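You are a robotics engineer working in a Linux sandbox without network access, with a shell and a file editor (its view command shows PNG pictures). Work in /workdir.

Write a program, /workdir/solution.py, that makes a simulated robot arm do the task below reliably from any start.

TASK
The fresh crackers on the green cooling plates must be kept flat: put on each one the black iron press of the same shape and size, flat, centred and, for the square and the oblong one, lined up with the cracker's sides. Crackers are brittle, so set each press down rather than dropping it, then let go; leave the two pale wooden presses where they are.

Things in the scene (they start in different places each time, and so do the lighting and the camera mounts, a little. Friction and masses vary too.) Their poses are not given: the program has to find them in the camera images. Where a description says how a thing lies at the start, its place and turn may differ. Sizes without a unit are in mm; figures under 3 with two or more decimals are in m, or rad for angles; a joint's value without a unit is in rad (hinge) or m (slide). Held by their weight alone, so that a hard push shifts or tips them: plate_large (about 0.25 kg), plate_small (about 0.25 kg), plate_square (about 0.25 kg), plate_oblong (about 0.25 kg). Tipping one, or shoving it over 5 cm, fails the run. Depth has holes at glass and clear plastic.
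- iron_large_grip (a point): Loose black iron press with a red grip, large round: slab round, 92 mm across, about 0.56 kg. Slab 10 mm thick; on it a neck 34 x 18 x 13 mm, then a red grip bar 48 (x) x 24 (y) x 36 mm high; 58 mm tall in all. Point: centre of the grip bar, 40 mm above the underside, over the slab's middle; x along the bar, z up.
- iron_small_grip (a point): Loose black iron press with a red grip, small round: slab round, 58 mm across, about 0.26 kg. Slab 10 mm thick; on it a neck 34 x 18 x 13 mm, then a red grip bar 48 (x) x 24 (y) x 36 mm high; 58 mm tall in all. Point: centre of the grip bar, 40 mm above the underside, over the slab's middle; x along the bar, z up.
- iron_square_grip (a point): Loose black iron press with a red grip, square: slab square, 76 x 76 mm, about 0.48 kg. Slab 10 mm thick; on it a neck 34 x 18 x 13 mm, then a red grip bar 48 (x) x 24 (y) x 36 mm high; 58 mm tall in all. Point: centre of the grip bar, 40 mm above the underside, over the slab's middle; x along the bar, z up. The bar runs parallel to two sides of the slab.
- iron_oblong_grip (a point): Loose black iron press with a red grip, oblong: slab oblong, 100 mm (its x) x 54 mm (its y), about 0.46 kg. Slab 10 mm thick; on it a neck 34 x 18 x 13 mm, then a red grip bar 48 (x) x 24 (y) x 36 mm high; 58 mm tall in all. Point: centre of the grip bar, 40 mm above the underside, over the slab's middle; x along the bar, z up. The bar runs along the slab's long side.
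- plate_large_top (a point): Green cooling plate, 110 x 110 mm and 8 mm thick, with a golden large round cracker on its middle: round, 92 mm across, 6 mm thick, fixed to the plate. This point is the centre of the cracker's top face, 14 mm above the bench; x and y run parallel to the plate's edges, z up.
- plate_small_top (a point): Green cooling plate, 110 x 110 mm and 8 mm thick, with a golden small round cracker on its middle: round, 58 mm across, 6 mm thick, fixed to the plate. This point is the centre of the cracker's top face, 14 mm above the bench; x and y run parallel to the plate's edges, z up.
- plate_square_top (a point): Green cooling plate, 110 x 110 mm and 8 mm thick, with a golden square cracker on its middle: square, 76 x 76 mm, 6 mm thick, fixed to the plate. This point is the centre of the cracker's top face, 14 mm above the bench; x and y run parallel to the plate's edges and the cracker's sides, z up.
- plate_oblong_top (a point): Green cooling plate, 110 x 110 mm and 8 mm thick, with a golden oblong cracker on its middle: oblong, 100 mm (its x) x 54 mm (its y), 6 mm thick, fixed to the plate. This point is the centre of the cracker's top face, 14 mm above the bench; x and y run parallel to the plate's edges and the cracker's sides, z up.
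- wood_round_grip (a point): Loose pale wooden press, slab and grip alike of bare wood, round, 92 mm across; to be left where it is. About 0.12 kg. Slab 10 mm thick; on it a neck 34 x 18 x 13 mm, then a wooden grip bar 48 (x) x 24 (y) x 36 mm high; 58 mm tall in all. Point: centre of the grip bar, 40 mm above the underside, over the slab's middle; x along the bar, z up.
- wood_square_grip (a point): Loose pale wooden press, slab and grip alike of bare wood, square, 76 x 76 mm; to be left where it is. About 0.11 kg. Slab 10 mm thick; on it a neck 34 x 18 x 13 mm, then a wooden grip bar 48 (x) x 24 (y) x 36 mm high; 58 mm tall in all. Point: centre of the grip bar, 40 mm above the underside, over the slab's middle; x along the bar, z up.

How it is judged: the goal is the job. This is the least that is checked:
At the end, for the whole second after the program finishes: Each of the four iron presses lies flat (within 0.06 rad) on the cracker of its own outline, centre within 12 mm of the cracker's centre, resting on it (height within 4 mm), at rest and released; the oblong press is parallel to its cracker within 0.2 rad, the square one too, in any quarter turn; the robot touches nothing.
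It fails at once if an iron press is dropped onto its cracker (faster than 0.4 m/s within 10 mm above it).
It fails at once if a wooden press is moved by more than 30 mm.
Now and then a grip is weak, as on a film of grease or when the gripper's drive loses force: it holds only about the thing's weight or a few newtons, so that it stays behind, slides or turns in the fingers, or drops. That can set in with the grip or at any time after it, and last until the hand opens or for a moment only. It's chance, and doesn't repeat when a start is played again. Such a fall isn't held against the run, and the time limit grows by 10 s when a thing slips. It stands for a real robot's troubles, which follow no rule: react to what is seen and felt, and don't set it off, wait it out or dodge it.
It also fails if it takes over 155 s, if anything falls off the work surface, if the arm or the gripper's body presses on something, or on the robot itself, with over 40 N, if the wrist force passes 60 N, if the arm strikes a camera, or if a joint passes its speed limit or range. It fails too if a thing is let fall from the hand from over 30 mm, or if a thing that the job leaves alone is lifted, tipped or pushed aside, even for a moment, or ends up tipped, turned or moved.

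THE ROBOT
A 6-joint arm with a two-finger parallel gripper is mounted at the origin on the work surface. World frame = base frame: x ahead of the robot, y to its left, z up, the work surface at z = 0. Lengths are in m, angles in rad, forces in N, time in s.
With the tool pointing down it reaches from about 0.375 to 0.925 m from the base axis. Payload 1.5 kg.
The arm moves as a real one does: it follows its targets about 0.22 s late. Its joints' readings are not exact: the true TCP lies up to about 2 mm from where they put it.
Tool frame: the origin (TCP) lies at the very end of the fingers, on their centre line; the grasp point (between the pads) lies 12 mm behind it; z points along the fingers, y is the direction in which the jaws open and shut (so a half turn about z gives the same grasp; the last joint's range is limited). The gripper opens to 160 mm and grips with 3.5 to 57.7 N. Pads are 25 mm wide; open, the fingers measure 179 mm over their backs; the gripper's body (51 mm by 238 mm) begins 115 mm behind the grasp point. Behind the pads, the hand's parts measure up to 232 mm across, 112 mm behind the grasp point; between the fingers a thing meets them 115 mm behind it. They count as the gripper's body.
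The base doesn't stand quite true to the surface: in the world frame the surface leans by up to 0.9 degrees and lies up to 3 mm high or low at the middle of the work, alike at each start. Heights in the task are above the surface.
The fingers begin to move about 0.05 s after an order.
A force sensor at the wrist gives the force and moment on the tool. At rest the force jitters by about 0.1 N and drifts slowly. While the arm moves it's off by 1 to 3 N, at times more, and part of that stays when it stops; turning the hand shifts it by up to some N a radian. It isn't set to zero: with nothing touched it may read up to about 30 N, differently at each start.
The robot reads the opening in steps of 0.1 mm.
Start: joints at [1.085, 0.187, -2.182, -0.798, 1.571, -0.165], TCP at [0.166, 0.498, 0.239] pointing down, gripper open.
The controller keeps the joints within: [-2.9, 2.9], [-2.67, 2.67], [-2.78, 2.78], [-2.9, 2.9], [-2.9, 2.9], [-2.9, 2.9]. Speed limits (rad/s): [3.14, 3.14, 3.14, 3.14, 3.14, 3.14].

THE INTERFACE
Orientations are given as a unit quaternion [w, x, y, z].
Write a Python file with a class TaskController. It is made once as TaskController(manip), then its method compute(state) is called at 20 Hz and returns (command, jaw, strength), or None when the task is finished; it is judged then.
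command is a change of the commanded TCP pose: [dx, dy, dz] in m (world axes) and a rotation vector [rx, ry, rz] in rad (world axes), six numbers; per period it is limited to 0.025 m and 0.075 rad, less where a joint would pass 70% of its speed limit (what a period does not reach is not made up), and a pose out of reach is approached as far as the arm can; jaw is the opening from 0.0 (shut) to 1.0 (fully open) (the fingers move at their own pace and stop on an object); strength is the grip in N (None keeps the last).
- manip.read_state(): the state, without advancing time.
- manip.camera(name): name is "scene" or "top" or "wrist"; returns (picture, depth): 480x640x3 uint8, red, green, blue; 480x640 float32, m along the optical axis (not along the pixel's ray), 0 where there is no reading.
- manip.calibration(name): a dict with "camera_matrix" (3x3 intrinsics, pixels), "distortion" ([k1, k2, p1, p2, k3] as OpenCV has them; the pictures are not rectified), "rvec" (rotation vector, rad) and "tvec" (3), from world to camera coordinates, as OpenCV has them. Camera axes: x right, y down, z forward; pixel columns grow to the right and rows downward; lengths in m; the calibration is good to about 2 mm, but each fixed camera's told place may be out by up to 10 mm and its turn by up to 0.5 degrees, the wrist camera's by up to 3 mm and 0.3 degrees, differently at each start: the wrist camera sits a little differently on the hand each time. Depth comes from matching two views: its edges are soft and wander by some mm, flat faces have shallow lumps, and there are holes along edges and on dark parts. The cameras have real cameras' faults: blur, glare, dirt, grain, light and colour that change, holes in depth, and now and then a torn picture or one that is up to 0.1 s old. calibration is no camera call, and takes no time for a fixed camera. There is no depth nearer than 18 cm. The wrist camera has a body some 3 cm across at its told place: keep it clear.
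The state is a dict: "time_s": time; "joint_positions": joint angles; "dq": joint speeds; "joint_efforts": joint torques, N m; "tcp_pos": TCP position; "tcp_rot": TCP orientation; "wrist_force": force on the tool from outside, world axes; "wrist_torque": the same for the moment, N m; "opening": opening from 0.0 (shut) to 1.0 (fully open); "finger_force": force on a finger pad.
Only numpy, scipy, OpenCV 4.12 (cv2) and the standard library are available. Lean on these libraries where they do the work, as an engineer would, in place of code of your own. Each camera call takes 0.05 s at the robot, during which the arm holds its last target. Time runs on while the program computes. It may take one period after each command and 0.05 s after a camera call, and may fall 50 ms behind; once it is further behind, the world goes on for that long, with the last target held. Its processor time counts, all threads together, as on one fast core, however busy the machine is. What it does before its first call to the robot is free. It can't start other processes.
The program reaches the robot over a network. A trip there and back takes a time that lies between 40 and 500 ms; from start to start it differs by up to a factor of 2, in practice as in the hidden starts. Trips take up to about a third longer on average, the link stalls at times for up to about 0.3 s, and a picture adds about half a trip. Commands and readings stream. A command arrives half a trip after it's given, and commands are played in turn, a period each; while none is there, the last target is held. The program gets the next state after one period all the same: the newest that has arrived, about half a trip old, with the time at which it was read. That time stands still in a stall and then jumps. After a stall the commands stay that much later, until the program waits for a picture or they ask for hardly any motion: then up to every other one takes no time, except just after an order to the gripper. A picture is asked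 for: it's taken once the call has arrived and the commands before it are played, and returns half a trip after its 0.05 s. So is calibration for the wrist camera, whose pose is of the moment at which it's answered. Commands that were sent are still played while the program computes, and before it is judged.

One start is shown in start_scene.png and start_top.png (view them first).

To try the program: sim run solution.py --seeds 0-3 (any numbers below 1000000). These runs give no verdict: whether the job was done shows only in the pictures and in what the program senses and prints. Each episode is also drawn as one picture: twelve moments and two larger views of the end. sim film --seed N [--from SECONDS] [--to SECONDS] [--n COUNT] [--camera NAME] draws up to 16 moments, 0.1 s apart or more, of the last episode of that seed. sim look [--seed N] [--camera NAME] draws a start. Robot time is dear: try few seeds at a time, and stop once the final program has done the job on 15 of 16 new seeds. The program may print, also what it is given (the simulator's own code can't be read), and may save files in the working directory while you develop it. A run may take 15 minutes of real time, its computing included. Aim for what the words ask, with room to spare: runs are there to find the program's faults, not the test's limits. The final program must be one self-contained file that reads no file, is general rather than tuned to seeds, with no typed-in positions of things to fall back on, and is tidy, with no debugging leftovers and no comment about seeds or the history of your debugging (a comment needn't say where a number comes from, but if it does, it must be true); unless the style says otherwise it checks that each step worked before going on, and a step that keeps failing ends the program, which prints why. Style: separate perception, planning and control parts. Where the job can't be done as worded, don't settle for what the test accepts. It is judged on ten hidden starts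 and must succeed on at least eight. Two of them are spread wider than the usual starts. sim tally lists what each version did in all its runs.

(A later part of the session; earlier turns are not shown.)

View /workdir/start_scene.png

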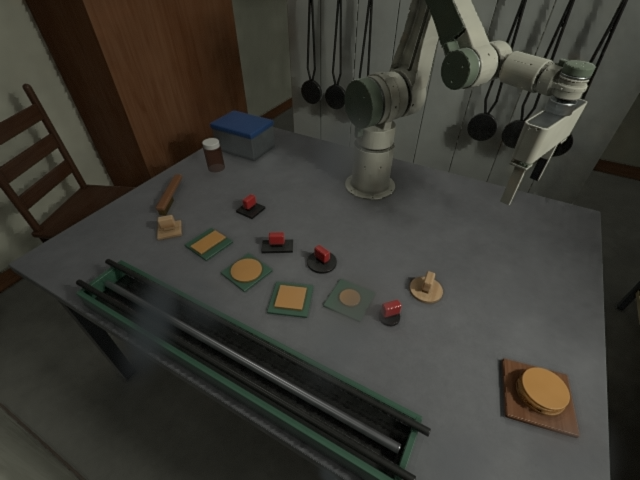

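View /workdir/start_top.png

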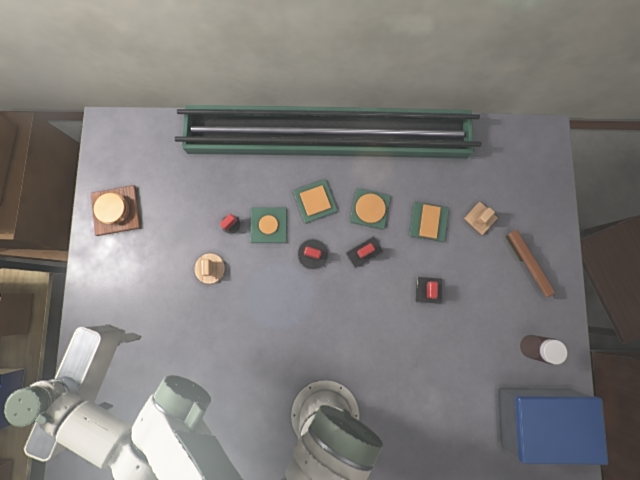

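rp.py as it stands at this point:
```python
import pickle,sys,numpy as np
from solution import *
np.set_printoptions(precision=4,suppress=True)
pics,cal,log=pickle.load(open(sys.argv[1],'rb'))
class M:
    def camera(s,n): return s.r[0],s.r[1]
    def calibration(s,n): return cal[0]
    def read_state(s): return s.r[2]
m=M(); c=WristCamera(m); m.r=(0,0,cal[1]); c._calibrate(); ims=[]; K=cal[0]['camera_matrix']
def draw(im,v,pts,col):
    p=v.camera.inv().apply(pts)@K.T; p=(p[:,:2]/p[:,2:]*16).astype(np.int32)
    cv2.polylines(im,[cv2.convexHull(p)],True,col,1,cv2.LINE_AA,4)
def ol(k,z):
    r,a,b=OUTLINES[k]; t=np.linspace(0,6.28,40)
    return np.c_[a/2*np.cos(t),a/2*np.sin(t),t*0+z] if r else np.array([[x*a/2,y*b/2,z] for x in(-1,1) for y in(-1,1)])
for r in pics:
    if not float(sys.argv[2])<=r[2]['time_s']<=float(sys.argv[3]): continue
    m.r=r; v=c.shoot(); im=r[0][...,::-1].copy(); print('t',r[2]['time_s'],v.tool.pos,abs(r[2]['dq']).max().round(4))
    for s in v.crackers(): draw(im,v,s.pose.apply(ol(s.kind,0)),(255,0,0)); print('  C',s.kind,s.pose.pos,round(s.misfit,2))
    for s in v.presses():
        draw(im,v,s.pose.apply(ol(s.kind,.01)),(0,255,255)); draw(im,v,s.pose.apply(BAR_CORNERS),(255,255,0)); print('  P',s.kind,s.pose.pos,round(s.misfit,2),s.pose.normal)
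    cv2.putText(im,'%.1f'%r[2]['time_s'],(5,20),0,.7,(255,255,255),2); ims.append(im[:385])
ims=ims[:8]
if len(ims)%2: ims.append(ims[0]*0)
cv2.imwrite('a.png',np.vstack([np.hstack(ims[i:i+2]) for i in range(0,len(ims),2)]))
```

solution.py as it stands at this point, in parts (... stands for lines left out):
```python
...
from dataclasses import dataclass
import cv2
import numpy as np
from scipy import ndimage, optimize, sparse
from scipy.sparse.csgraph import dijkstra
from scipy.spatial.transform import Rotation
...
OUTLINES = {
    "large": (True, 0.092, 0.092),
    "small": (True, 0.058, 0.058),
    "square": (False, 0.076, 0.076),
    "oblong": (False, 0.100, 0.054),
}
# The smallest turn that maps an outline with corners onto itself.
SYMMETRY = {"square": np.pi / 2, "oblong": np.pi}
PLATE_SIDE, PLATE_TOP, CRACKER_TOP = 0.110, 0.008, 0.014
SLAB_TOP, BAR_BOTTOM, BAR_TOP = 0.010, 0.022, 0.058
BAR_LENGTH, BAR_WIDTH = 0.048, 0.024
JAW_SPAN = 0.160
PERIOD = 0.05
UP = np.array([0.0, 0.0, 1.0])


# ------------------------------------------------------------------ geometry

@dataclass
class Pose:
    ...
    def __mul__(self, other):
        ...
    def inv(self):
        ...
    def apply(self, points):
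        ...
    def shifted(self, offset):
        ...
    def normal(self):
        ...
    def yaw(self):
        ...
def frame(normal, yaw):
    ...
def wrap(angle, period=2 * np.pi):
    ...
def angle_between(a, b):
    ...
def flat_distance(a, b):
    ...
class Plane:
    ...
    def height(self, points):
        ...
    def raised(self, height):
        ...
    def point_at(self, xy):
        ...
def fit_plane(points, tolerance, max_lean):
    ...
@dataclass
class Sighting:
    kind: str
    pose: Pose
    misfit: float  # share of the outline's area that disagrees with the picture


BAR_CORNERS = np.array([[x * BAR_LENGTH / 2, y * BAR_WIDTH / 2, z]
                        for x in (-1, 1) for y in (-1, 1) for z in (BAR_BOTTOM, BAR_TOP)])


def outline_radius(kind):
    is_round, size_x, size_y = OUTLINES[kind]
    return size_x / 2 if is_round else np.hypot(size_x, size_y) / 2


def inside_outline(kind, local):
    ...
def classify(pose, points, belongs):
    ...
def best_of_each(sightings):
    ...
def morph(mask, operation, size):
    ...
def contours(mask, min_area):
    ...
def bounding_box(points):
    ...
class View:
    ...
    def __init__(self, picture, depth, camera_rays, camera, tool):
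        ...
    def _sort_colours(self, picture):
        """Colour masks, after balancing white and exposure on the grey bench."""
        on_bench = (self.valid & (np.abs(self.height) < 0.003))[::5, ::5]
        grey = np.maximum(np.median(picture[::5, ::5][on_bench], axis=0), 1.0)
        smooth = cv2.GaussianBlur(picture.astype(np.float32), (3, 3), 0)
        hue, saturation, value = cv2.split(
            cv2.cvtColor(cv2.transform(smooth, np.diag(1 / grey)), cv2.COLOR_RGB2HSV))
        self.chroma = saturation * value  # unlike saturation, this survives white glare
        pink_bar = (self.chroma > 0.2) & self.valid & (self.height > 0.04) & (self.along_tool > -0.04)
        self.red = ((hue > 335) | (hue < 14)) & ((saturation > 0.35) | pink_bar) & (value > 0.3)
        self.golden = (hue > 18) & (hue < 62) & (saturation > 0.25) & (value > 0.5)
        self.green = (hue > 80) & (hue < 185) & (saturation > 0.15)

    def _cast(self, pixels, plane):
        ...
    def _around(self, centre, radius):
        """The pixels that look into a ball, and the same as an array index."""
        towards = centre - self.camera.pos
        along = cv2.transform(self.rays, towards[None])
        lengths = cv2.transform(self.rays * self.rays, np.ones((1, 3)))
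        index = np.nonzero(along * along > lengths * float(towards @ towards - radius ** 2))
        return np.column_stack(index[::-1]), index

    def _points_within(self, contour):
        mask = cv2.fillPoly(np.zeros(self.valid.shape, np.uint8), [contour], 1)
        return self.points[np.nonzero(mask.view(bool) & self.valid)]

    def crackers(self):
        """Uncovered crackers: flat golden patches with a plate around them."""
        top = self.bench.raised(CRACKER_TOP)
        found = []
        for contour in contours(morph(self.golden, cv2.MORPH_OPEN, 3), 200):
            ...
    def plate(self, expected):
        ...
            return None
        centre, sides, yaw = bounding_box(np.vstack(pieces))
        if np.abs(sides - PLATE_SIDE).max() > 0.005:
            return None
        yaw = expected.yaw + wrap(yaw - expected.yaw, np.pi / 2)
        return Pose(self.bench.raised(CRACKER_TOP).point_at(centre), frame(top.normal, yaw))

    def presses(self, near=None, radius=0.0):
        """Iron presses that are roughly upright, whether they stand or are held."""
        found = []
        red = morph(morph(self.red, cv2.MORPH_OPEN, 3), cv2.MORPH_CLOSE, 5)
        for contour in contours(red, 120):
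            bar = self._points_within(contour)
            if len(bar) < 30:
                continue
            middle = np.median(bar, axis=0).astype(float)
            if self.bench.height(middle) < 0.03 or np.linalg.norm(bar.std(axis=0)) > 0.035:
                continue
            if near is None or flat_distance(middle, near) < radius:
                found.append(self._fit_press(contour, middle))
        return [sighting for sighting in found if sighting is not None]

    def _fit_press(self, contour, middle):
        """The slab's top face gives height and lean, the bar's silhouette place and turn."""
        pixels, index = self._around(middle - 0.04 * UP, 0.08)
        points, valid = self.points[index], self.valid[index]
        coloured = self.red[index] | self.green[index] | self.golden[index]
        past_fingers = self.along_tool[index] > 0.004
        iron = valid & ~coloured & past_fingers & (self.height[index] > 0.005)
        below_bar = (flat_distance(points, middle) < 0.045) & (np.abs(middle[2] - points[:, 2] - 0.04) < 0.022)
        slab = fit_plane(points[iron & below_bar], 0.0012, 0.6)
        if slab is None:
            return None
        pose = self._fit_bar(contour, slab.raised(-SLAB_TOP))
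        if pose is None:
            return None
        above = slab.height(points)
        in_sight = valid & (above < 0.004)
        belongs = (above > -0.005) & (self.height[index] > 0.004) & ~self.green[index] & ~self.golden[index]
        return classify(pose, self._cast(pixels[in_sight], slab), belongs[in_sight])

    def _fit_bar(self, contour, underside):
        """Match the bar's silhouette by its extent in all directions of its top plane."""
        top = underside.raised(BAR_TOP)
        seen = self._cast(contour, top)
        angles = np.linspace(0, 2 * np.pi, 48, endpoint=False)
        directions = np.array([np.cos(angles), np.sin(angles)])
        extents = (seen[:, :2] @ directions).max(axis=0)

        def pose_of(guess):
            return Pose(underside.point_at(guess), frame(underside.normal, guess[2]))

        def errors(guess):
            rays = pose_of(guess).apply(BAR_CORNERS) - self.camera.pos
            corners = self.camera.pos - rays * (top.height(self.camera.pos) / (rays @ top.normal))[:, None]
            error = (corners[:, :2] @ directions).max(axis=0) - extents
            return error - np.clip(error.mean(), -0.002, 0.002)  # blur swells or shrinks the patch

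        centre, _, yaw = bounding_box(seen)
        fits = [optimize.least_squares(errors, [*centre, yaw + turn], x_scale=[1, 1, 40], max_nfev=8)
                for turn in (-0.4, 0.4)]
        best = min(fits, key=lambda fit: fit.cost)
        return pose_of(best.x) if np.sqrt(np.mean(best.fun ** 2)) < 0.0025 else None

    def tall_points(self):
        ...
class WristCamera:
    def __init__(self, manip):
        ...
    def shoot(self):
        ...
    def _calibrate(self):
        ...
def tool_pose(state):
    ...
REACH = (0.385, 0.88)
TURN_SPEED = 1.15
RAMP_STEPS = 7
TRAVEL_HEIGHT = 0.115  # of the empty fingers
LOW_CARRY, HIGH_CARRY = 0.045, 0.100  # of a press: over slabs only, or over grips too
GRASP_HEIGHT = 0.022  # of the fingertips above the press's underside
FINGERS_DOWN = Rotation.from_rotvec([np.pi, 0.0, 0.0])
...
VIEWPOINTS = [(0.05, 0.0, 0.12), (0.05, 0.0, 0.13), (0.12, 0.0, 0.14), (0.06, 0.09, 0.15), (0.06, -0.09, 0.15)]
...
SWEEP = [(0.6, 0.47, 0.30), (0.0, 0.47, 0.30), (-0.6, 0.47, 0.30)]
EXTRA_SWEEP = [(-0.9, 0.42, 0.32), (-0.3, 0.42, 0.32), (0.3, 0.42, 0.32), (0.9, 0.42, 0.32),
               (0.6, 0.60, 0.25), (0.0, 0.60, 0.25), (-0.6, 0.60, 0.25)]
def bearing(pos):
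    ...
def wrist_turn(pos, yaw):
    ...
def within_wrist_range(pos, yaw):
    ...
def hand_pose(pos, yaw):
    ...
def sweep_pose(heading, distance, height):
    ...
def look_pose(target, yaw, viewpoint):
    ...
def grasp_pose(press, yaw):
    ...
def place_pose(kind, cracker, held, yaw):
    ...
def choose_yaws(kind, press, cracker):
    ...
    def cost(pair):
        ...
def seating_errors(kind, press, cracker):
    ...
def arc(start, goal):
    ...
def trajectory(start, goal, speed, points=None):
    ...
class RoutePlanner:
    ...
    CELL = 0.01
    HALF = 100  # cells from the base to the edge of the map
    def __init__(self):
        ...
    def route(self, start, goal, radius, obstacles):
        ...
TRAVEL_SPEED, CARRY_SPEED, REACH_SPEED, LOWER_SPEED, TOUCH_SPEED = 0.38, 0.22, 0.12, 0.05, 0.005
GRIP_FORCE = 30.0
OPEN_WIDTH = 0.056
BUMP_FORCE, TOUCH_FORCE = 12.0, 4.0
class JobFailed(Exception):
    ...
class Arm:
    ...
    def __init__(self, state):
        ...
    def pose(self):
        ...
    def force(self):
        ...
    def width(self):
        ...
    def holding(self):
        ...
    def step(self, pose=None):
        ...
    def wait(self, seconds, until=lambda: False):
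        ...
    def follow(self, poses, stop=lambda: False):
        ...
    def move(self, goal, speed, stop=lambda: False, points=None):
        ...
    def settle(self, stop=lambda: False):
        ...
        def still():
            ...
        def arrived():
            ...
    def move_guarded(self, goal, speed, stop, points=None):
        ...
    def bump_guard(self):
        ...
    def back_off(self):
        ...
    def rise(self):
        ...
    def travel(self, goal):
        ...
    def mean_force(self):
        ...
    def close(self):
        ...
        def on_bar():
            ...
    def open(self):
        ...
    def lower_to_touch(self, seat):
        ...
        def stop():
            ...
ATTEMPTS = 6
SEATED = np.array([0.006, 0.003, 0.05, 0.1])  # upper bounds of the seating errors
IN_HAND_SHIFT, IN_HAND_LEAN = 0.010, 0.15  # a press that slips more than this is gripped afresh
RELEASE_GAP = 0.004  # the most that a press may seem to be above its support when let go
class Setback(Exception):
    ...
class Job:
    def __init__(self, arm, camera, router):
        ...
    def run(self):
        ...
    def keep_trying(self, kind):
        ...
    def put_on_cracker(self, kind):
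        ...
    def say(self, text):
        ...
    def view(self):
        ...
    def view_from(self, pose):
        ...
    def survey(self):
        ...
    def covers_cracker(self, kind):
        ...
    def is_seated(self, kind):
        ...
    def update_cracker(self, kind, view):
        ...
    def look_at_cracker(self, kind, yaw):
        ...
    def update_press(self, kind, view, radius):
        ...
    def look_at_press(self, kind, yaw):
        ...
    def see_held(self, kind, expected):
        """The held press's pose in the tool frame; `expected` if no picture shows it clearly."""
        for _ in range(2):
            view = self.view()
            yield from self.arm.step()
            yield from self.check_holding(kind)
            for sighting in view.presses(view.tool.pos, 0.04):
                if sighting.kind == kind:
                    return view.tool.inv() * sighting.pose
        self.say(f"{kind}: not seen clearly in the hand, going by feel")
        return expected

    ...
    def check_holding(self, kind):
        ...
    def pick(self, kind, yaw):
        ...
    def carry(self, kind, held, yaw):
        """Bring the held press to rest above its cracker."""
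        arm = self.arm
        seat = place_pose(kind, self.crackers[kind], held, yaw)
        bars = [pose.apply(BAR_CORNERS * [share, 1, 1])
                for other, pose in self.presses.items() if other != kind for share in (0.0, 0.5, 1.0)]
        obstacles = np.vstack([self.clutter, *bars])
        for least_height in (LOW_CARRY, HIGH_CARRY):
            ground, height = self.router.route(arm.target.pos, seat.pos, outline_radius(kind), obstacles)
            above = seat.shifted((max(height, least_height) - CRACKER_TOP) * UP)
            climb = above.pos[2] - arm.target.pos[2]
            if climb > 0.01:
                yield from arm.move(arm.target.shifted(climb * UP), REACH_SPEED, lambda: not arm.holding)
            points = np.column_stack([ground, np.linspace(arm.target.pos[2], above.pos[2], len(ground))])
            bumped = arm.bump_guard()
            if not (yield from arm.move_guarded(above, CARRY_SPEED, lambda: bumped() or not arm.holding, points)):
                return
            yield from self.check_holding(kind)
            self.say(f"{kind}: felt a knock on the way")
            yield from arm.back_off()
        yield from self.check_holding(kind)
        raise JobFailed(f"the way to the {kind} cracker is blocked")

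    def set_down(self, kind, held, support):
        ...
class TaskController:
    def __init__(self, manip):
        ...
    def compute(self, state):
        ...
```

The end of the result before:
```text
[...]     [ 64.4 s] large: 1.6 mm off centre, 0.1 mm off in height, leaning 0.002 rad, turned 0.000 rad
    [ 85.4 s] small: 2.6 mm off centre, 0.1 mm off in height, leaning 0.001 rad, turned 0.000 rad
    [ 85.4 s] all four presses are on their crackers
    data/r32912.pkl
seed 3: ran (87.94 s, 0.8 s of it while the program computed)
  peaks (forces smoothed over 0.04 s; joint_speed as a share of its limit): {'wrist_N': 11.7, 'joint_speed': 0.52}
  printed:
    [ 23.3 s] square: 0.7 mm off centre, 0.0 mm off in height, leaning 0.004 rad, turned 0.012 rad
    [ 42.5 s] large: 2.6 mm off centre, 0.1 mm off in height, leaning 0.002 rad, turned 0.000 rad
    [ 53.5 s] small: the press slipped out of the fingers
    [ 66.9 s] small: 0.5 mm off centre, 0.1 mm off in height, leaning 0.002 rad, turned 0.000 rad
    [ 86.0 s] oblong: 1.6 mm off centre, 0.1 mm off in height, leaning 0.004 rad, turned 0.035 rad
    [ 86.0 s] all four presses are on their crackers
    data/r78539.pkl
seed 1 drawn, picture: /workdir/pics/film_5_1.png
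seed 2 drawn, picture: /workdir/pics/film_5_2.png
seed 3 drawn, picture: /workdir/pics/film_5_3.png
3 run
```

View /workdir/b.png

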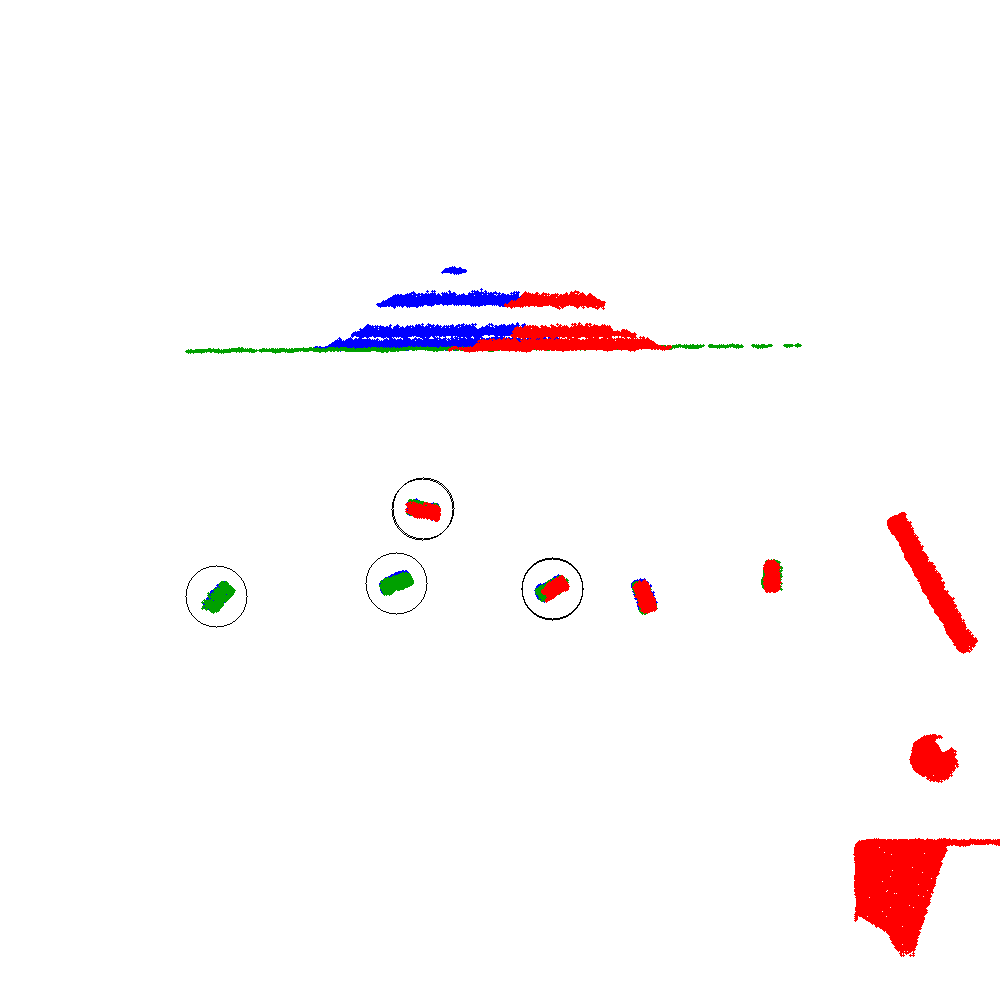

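```bash
cd /workdir; python3 rp.py data/r24007.pkl 9 34
```

View /workdir/a.png

```text
t 9.7833 [ 0.45   -0.3418  0.1203] 0.0016
  C oblong [ 0.4964 -0.3383  0.0134] 0.03
  P oblong [ 0.4144 -0.0429 -0.0003] 0.18 [-0.0017 -0.0082  1.    ]
  P large [ 0.529  -0.1169 -0.0001] 0.07 [-0.0015 -0.008   1.    ]
t 12.1917 [ 0.3845 -0.0213  0.12  ] 0.0017
  C small [0.5503 0.1661 0.0139] 0.12
  P oblong [ 0.4196 -0.0432 -0.0013] 0.08 [-0.0086 -0.0062  0.9999]
  P small [ 0.5562 -0.0008 -0.0004] 0.09 [-0.0047 -0.0157  0.9999]
  P large [ 0.5331 -0.1159 -0.0012] 0.05 [-0.0067 -0.0027  1.    ]
t 16.9167 [ 0.4184 -0.0433  0.0652] 0.0041
  C small [0.5529 0.1665 0.0147] 0.06
  P oblong [ 0.4216 -0.0414  0.0441] 0.05 [-0.0021 -0.0074  1.    ]
  P small [ 0.5571 -0.0019  0.0005] 0.11 [-0.0125 -0.0154  0.9998]
  P large [ 0.533  -0.1163 -0.0003] 0.03 [-0.0093 -0.003   1.    ]
t 19.9333 [ 0.4945 -0.3413  0.0653] 0.0014
t 20.3583 [ 0.4946 -0.3414  0.0654] 0.0009
  P oblong [ 0.4903 -0.3362  0.0442] 0.18 [-0.002  -0.0064  1.    ]
t 26.0417 [ 0.4467 -0.3427  0.1198] 0.0021
  P oblong [ 0.5026 -0.3407  0.0138] 0.1 [-0.0061 -0.0025  1.    ]
  P large [ 0.5285 -0.1168  0.0001] 0.07 [-0.0009 -0.0061  1.    ]
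t 27.4167 [ 0.4526 -0.3439  0.12  ] 0.0008
  P oblong [ 0.503  -0.3404  0.0137] 0.11 [-0.005  -0.0088  0.9999]
  P large [ 0.5292 -0.1169  0.0001] 0.05 [-0.0015 -0.0046  1.    ]
t 31.8833 [ 0.5028 -0.3404  0.0804] 0.0019
  P large [ 0.5313 -0.115   0.0005] 0.19 [-0.0053 -0.0005  1.    ]
t 32.3 [ 0.5029 -0.3405  0.0806] 0.0008
  P oblong [ 0.4978 -0.3358  0.0589] 0.18 [-0.0009 -0.0049  1.    ]
  P large [ 0.5312 -0.1145  0.0003] 0.17 [-0.0048 -0.0019  1.    ]
t 33.8917 [ 0.5019 -0.3429  0.0664] 0.0022
  P oblong [ 0.4949 -0.3395  0.0448] 0.22 [-0.0002 -0.0058  1.    ]
```

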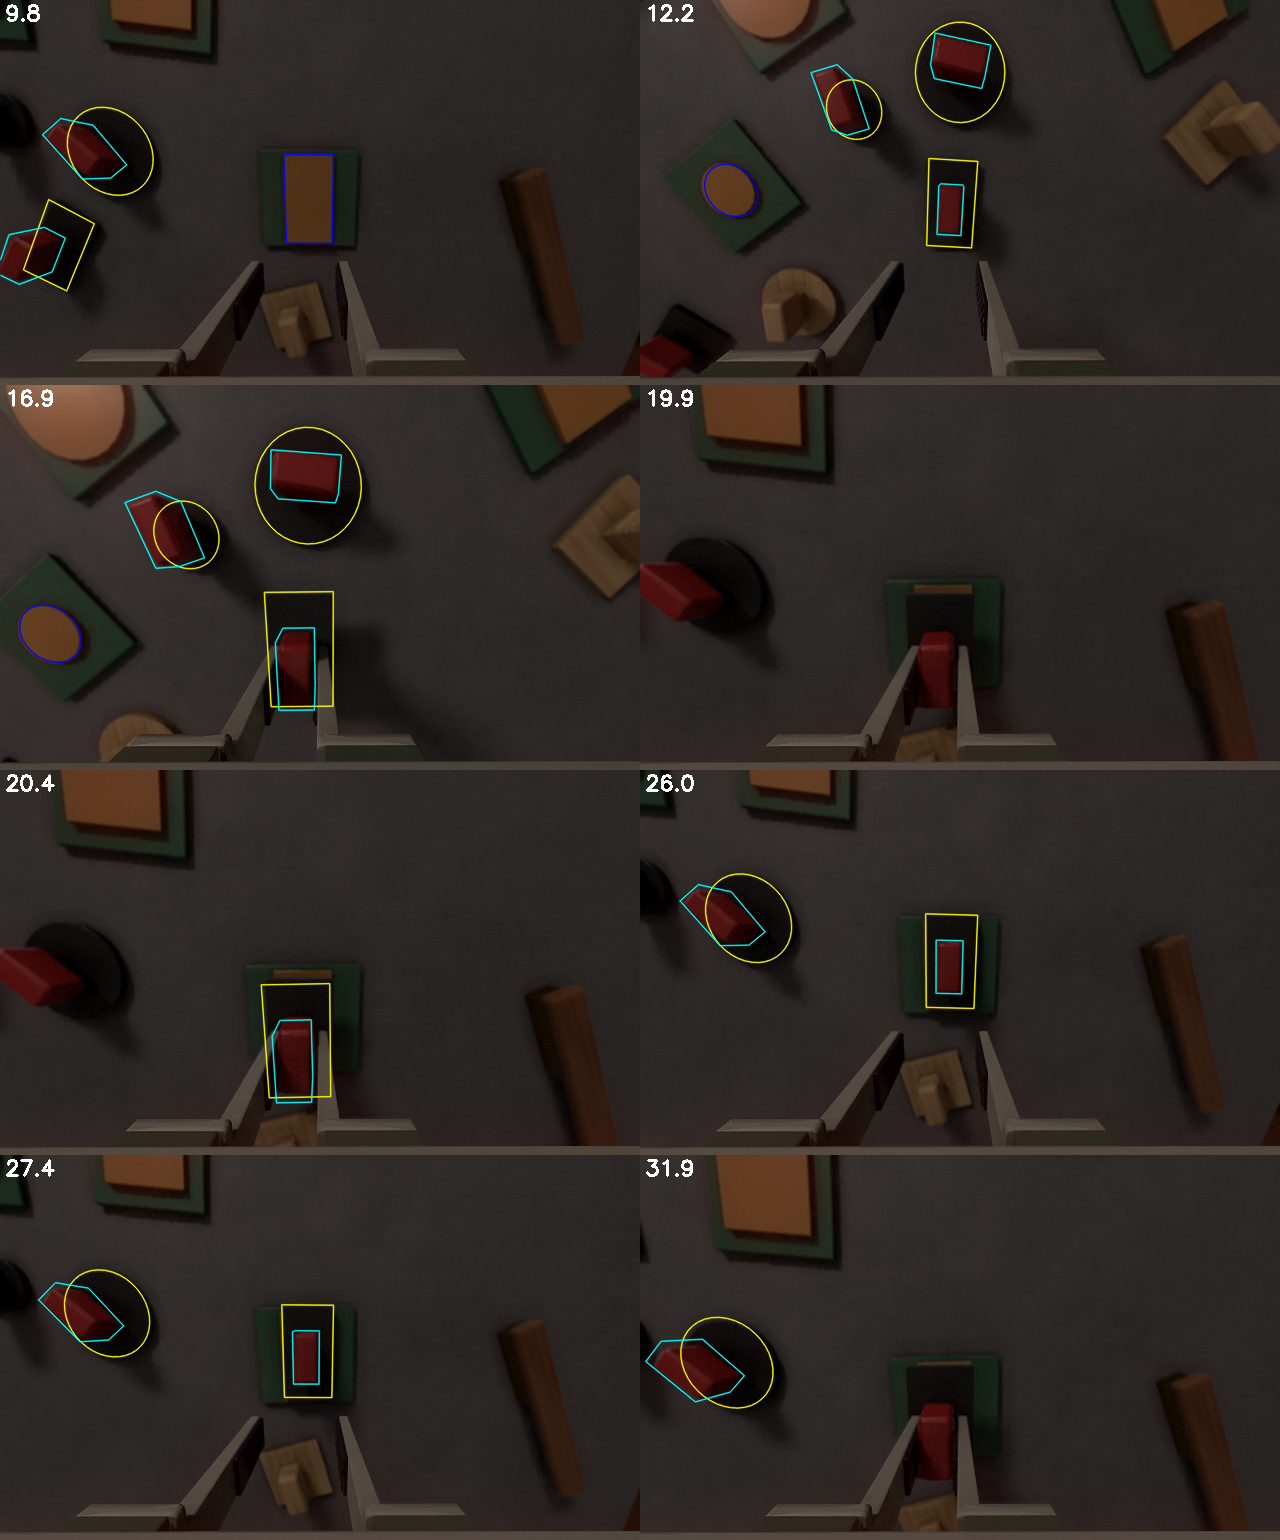

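```bash
cd /workdir; cat > mk.py <<'E'
import sys
exec(open('rp.py').read().split('for r in pics')[0])
out=[]
for r in pics:
    if not float(sys.argv[2])<=r[2]['time_s']<=float(sys.argv[3]): continue
    m.r=r; v=c.shoot(); sl=np.s_[140:360,240:380]
    im=r[0][...,::-1][sl]; im=np.clip(im*(110/np.median(r[0])),0,255).astype(np.uint8); a=im.copy(); a[v.red[sl]]=(0,0,255); a[v.green[sl]]=(0,255,0); a[v.golden[sl]]=(0,255,255)
    ch=cv2.applyColorMap(np.clip(v.chroma[sl]*200,0,255).astype(np.uint8),cv2.COLORMAP_TURBO)
    h=cv2.applyColorMap(np.clip(v.height[sl]*2000+10,0,255).astype(np.uint8),cv2.COLORMAP_TURBO); h[~v.valid[sl]]=0
    out.append(np.vstack([im,a,ch,h]))
cv2.imwrite('b.png',cv2.resize(np.hstack(out[:6]),None,fx=1.6,fy=1.6,interpolation=0))
E
python3 mk.py data/r24007.pkl 12 27.5
```

View /workdir/b.png

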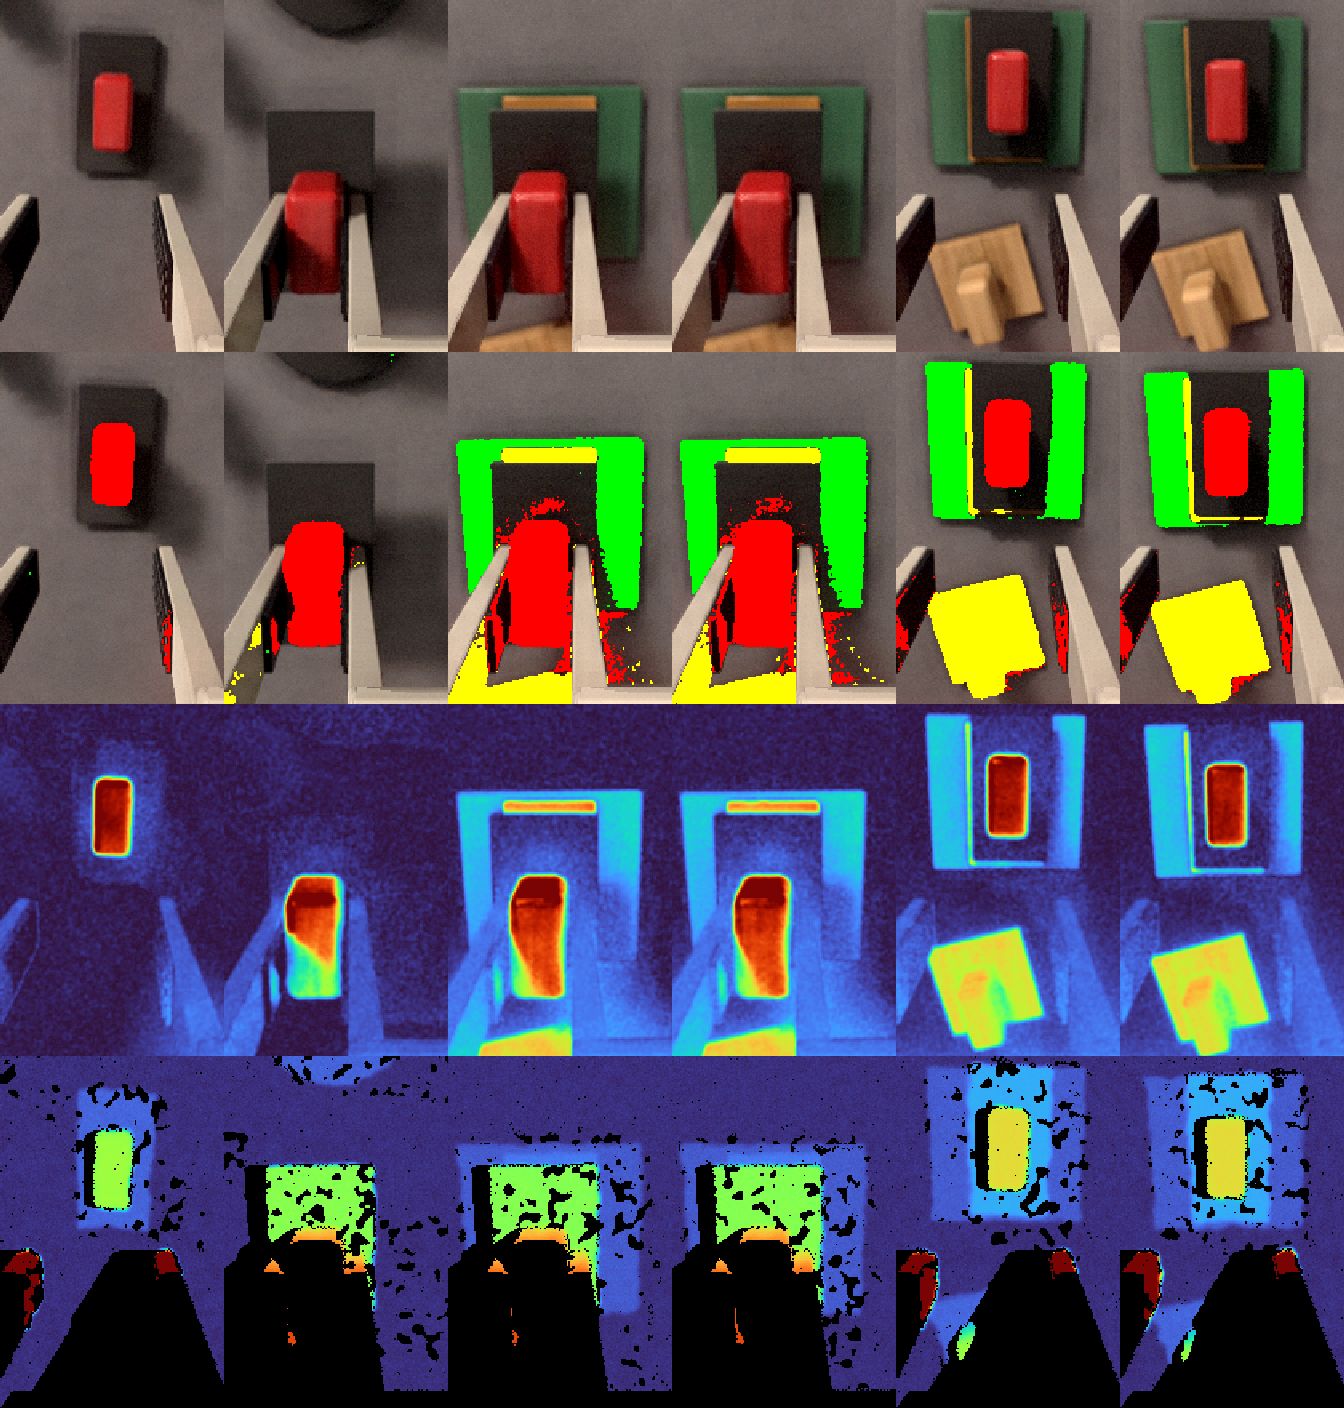

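```bash
cd /workdir; cat > ed.py <<'E'
s=open('solution.py').read()
def rep(a,b):
    global s
    assert s.count(a)==1,a
    s=s.replace(a,b)
def between(a,b,new):
    global s
    i=s.index(a); j=s.index(b,i) if b else len(s)
    s=s[:i]+new+s[j:]
def save(): open('solution.py','w').write(s)
E
python3 - <<'E'
from ed import *
rep('''        pink_bar = (self.chroma > 0.2) & self.valid & (self.height > 0.04) & (self.along_tool > -0.04)
        self.red = ((hue > 335) | (hue < 14)) & ((saturation > 0.35) | pink_bar) & (value > 0.3)
''','''        reddish = ((hue > 335) | (hue < 14)) & (self.chroma > 0.18)
        self.red = reddish & ((saturation > 0.35) | (self.valid & (self.height > 0.04) & (self.along_tool > 0.004)))
''')
between('    def presses(self','        pixels, index = self._around(middle','''    def presses(self, near=None, radius=0.0):
        """Iron presses that stand roughly upright, if asked only those near a point."""
        found = []
        for patch in self._red_patches():
            bar = self._points_within(patch)
            if len(bar) < 30:
                continue
            middle = np.median(bar, axis=0).astype(float)
            if self.bench.height(middle) < 0.03 or np.linalg.norm(bar.std(axis=0)) > 0.045:
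                continue
            if near is None or flat_distance(middle, near) < radius:
                found.append(self._fit_press(patch, middle))
        return [sighting for sighting in found if sighting is not None]

    def held_press(self):
        """The press between the fingers, whose bar is too near for depth; None if unclear."""
        middle = self.tool.pos - 0.015 * self.tool.normal
        for patch in self._red_patches():
            if flat_distance(self._cast(patch, Plane(UP, middle[2])).mean(axis=0), middle) < 0.03:
                sighting = self._fit_press(patch, middle)
                if sighting is not None:
                    return sighting
        return None

    def _red_patches(self):
        return contours(morph(morph(self.red, cv2.MORPH_OPEN, 3), cv2.MORPH_CLOSE, 5), 120)

    def _silhouettes(self, patch):
        """A red patch's outline at several levels of redness, as bloom swells it and shade eats into it."""
        x, y, width, height = cv2.boundingRect(patch)
        window = np.s_[y:y + height, x:x + width]
        redness = np.pad(self.chroma[window] * (self.red[window] & self._filled(patch)[window]), 4)
        peak = np.percentile(redness[redness > 0], 90)
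        for level in (0.2, 0.33, 0.5):
            pieces = contours(morph(morph(redness > level * peak, cv2.MORPH_OPEN, 3), cv2.MORPH_CLOSE, 3), 80)
            if pieces:
                yield max(pieces, key=cv2.contourArea) + [x - 4, y - 4]

    def _fit_press(self, patch, middle):
        """The slab's top face gives height and lean, the bar's silhouette place and turn."""
''')
rep('''        pose = self._fit_bar(contour, slab.raised(-SLAB_TOP))
        if pose is None:
            return None
''','''        fits = [self._fit_bar(contour, slab.raised(-SLAB_TOP)) for contour in self._silhouettes(patch)]
        pose, error = min(fits, key=lambda fit: fit[1], default=(None, np.inf))
        if error > 0.002:
            return None
''')
rep('''        return classify(pose, self._cast(pixels[in_sight], slab), belongs[in_sight])
''','''        sighting = classify(pose, self._cast(pixels[in_sight], slab), belongs[in_sight])
        return sighting if sighting.misfit < 0.4 else None
''')
rep('''"""Match the bar's silhouette by its extent in all directions of its top plane."""''','''"""The press's pose that best matches the silhouette's extent in all directions, and the RMS error."""''')
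rep('''            rays = pose_of(guess).apply(BAR_CORNERS) - self.camera.pos''','''            rays = pose_of(guess).apply(bar_corners(BAR_ROUNDING)) - self.camera.pos''')
rep('''            error = (corners[:, :2] @ directions).max(axis=0) - extents
            return error - np.clip(error.mean(), -0.002, 0.002)  # blur swells or shrinks the patch
''','''            error = (corners[:, :2] @ directions).max(axis=0) + BAR_ROUNDING - extents
            return error - np.clip(error.mean(), -0.001, 0.001)  # blur swells or shrinks the patch
''')
rep('''        return pose_of(best.x) if np.sqrt(np.mean(best.fun ** 2)) < 0.0025 else None''','''        return pose_of(best.x), np.sqrt(np.mean(best.fun ** 2))''')
between('BAR_CORNERS = ','def outline_radius','''def bar_corners(inset=0.0):
    """The grip bar's corners in the press's frame."""
    return np.array([[x * (BAR_LENGTH / 2 - inset), y * (BAR_WIDTH / 2 - inset), z]
                     for x in (-1, 1) for y in (-1, 1) for z in (BAR_BOTTOM + inset, BAR_TOP - inset)])


''')
rep("BAR_CORNERS * [share","bar_corners() * [share")
rep("BAR_LENGTH, BAR_WIDTH = 0.048, 0.024\n","BAR_LENGTH, BAR_WIDTH = 0.048, 0.024\nBAR_ROUNDING = 0.003  # about how round its edges look\n")
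rep('''    def _points_within(self, contour):
        mask = cv2.fillPoly(np.zeros(self.valid.shape, np.uint8), [contour], 1)
        return self.points[np.nonzero(mask.view(bool) & self.valid)]
''','''    def _filled(self, contour):
        return cv2.fillPoly(np.zeros(self.valid.shape, np.uint8), [contour], 1).view(bool)

    def _points_within(self, contour):
        return self.points[np.nonzero(self._filled(contour) & self.valid)]
''')
rep('''            for sighting in view.presses(view.tool.pos, 0.04):
                if sighting.kind == kind:
                    return view.tool.inv() * sighting.pose
''','''            sighting = view.held_press()
            if sighting is not None and sighting.kind == kind:
                return view.tool.inv() * sighting.pose
''')
save()
E
cat > ev.py <<'E'
import sys,time
files=sys.argv[1:]
src=open('rp.py').read().split('for r in pics')[0]
import solution
o=solution.View._fit_bar; E=[]
def f(s,*a):
    r=o(s,*a); E.append(round(r[1]*1000,1)); return r
solution.View._fit_bar=f
for fn in files:
    sys.argv[1]=fn; exec(src); print(fn)
    for r in pics:
        m.r=r; v=c.shoot(); E.clear(); t=r[2]['time_s']; t0=time.process_time()
        if r[2]['opening']<0.2:
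            s=v.held_press()
            if s: h=v.tool.inv()*s.pose; print('%5.1f H'%t,s.kind,(h.pos*1000).round(1),h.normal[:2].round(3),'%.3f %.2f'%(wrap(h.yaw,np.pi),s.misfit),*E)
            else: print('%5.1f H NONE'%t,*E)
        elif v.tool.pos[2]>.2: print('%5.1f S'%t,['%s %.2f'%(s.kind,s.misfit) for s in v.crackers()],['%s %.2f'%(s.kind,s.misfit) for s in v.presses()],'%.2fs'%(time.process_time()-t0))
        else:
            for s in v.presses(v.tool.apply([.05,0,0]),.03): print('%5.1f L'%t,s.kind,'%.2f'%s.misfit,*E)
E
python3 ev.py data/r*.pkl
```

```text
data/r24007.pkl
  2.7 S ['square 0.12', 'small 0.04', 'large 0.06'] ['large 0.12', 'small 0.22', 'square 0.09'] 0.38s
  5.2 S ['oblong 0.07', 'small 0.03', 'square 0.09', 'large 0.07'] ['oblong 0.09', 'square 0.16', 'large 0.08', 'small 0.31'] 0.38s
  7.6 S ['small 0.05', 'large 0.09', 'oblong 0.03', 'square 0.11'] ['small 0.31', 'large 0.09'] 0.26s
 12.2 L oblong 0.07 0.4 0.4 0.9
 16.9 H oblong [ 0.6 -3.4 21.2] [0.    0.004] -0.016 0.03 0.6 1.1 5.1
 19.9 H oblong [ 0.5 -3.2 21.5] [-0.008  0.007] -0.002 0.05 0.4 0.6 1.5
 20.4 H oblong [ 0.2 -3.2 21.2] [0.002 0.007] -0.012 0.03 0.4 0.6 1.5
 26.0 L oblong 0.10 0.3 0.3 0.7
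 27.4 L oblong 0.10 0.3 0.3 0.7
 31.9 H oblong [-1.2 -2.9 21.8] [ 0.001 -0.001] -0.015 0.04 0.3 0.6 1.2
 32.3 H oblong [-1.  -2.9 21.9] [-0.003 -0.005] -0.021 0.04 0.3 0.5 1.2
 33.9 H oblong [-1.1 -3.1 21.9] [-0.001  0.001] -0.018 0.05 0.4 0.5 1.2
 39.7 L oblong 0.09 0.3 0.3 0.6
 41.3 L oblong 0.09 0.3 0.3 0.6
 45.9 H oblong [-1.  -3.  21.9] [-0.003  0.001] -0.016 0.03 0.3 0.6 1.3
 47.3 H oblong [-1.3 -2.7 22. ] [-0.003 -0.003] -0.028 0.04 0.4 0.5 1.1
 53.2 L oblong 0.10 0.4 0.3 0.7
 54.8 L oblong 0.10 0.3 0.3 0.7
 59.4 H oblong [-1.1 -3.1 21.9] [-0.002  0.001] -0.023 0.05 0.3 0.6 1.4
 61.0 H oblong [-1.2 -3.1 21.7] [0.004 0.001] -0.026 0.03 0.7 0.5 1.1
 61.5 H oblong [-1.7 -2.6 21.7] [0.008 0.003] -0.045 0.06 0.4 0.5 1.1
 67.2 L oblong 0.08 0.4 0.4 0.7
 68.5 L oblong 0.07 0.4 0.3 0.6
 73.1 H oblong [-1.  -2.9 22. ] [-0.004 -0.001] -0.009 0.04 0.4 0.5 1.0
 73.5 H oblong [-0.9 -3.1 21.9] [-0.004  0.002] -0.008 0.03 0.3 0.5 1.0
 75.1 H oblong [-1.1 -3.  21.8] [0.003 0.001] -0.010 0.04 0.4 0.5 1.2
 75.5 H oblong [-1.  -3.  21.9] [-0.001  0.001] -0.014 0.05 0.4 0.5 1.2
 81.3 L oblong 0.10 0.3 0.3 0.7
 82.6 L oblong 0.10 0.4 0.2 0.6
data/r32912.pkl
  2.6 S ['square 0.08', 'oblong 0.09', 'large 0.02', 'small 0.01'] ['square 0.09', 'large 0.08'] 0.27s
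  4.7 S ['square 0.05', 'large 0.02', 'small 0.10', 'oblong 0.04'] ['small 0.22', 'oblong 0.14', 'square 0.14', 'large 0.06'] 0.43s
  6.8 S ['square 0.02', 'oblong 0.02'] ['small 0.35', 'oblong 0.11'] 0.28s
 12.0 L square 0.08 0.4 0.5 1.1
 18.1 L square 0.06 0.5 0.6 1.1
 22.5 H square [ 0.6 -0.6 22.3] [-0.001  0.001] -0.003 0.03 0.9 9.9 12.2
 26.4 H square [ 0.2 -0.8 25.3] [ 0.024 -0.   ] -0.015 0.03 0.9 1.1 8.5
 31.8 L square 0.07 0.5 0.5 1.1
 36.0 L oblong 0.07 0.6 0.6 1.1
 40.1 H oblong [-0.1 -0.6 22.2] [-0.003  0.005] 0.009 0.03 1.3 1.3 2.4
 43.6 H oblong [ 0.  -0.9 22. ] [ 0.006 -0.002] -0.013 0.02 1.0 1.3 10.0
 49.1 L oblong 0.06 0.5 0.6 1.1
 53.0 L large 0.04 0.4 0.5 0.8
 57.3 H large [ 0.7 -0.5 22.2] [0.002 0.002] -0.002 0.03 0.6 0.8 1.2
 59.3 H large [ 0.7 -0.5 22.2] [0.001 0.002] -0.004 0.03 0.6 0.9 1.3
 64.7 L large 0.05 0.4 0.5 0.9
 71.2 L small 0.35 1.1 1.1 1.5
 75.5 H small [ 0.  -0.6 21.9] [ 0.002 -0.001] -0.002 0.15 1.6 1.6 12.5
 80.2 H small [-0.1  0.1 21.9] [ 0.001 -0.006] 0.026 0.15 1.5 2.2 9.0
 85.7 L small 0.07 0.7 0.8 1.4
data/r78539.pkl
  2.7 S ['square 0.07', 'large 0.04', 'small 0.03', 'oblong 0.01'] ['oblong 0.12', 'small 0.17'] 0.24s
  5.2 S ['small 0.01', 'large 0.01', 'square 0.03', 'oblong 0.06'] ['large 0.12', 'square 0.09', 'oblong 0.14', 'small 0.20'] 0.28s
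  7.3 S ['large 0.01', 'square 0.02'] ['square 0.13', 'large 0.08'] 0.17s
 11.3 L square 0.07 0.4 0.5 1.0
 15.8 H square [ 0.4 -1.6 22. ] [0.003 0.003] -0.010 0.02 0.8 0.8 9.7
 18.1 H square [-0.  -1.3 22.1] [0.001 0.001] -0.012 0.04 0.8 0.7 1.2
 23.8 L square 0.05 0.3 0.4 0.9
 29.1 L large 0.04 0.4 0.3 0.7
 33.5 H large [-1.5 -0.9 22.1] [0.    0.002] -0.024 0.04 0.8 0.7 1.2
 37.2 H large [-0.8 -0.9 22.2] [-0.002  0.001] -0.025 0.04 0.9 0.9 1.5
 42.9 L large 0.06 0.4 0.5 0.9
 48.7 L small 0.34 0.6 0.7 1.1
 55.0 L small 0.20 0.5 0.4 0.8
 59.4 H small [ 0.  -1.2 22.2] [-0.004  0.006] -0.035 0.08 0.4 0.7 1.4
 61.8 H small [-0.6 -1.5 21.9] [0.017 0.014] -0.019 0.08 0.4 0.7 1.3
 67.3 L small 0.24 0.4 0.4 0.7
 72.4 L oblong 0.08 0.3 0.4 1.0
 77.0 H oblong [ 0.2 -1.2 22.2] [-0.002  0.006] -0.017 0.02 0.5 0.8 1.5
 80.6 H oblong [-0.  -1.7 22. ] [0.004 0.004] -0.002 0.05 0.7 9.5 11.1
 86.4 L oblong 0.08 0.4 0.4 1.0
data/r95772.pkl
  2.7 S ['small 0.08', 'large 0.03', 'oblong 0.04', 'square 0.02'] ['square 0.12', 'small 0.23', 'large 0.05', 'oblong 0.11'] 0.26s
  5.3 S ['square 0.04', 'small 0.03', 'large 0.01', 'oblong 0.02'] ['oblong 0.12', 'square 0.11', 'large 0.07'] 0.38s
  7.5 S ['oblong 0.03', 'large 0.02', 'small 0.02'] ['large 0.10', 'square 0.09'] 0.26s
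 12.6 L small 0.14 0.5 0.5 0.9
 23.0 L small 0.13 0.4 0.5 0.9
 27.9 H small [-0.3  0.3 21.8] [ 0.001 -0.002] 0.007 0.11 1.0 1.1 3.0
 32.1 H small [ 0.1  0.2 21.7] [ 0.009 -0.006] -0.005 0.08 0.6 0.7 2.6
 37.4 L small 0.12 0.2 0.3 0.7
 43.2 L large 0.04 0.4 0.4 0.8
 52.2 L large 0.04 0.4 0.4 0.9
 56.6 H large [-0.8 -0.2 22. ] [0.005 0.005] -0.007 0.02 0.6 0.6 1.0
 60.0 H large [-0.7 -0.3 22.2] [0.002 0.003] -0.011 0.03 0.6 0.7 1.0
 66.6 L large 0.04 0.3 0.3 0.7
 71.8 L oblong 0.06 0.6 0.6 0.9
 76.2 H oblong [ 0.5 -0.3 21.5] [-0.003  0.002] 0.005 0.03 0.7 0.8 1.1
 80.2 H oblong [ 0.6 -0.5 21.5] [-0.001  0.002] -0.017 0.03 0.7 0.8 1.5
 86.9 L oblong 0.06 0.4 0.4 0.9
 92.7 L square 0.06 0.4 0.5 0.8
 97.3 H square [-0.2 -0.1 21.5] [0.003 0.001] -0.002 0.04 1.1 1.1 1.6
102.3 H square [-0.  -0.2 21.6] [-0.     0.002] 0.006 0.03 0.6 0.7 1.1
108.8 L square 0.04 0.3 0.3 0.7
```

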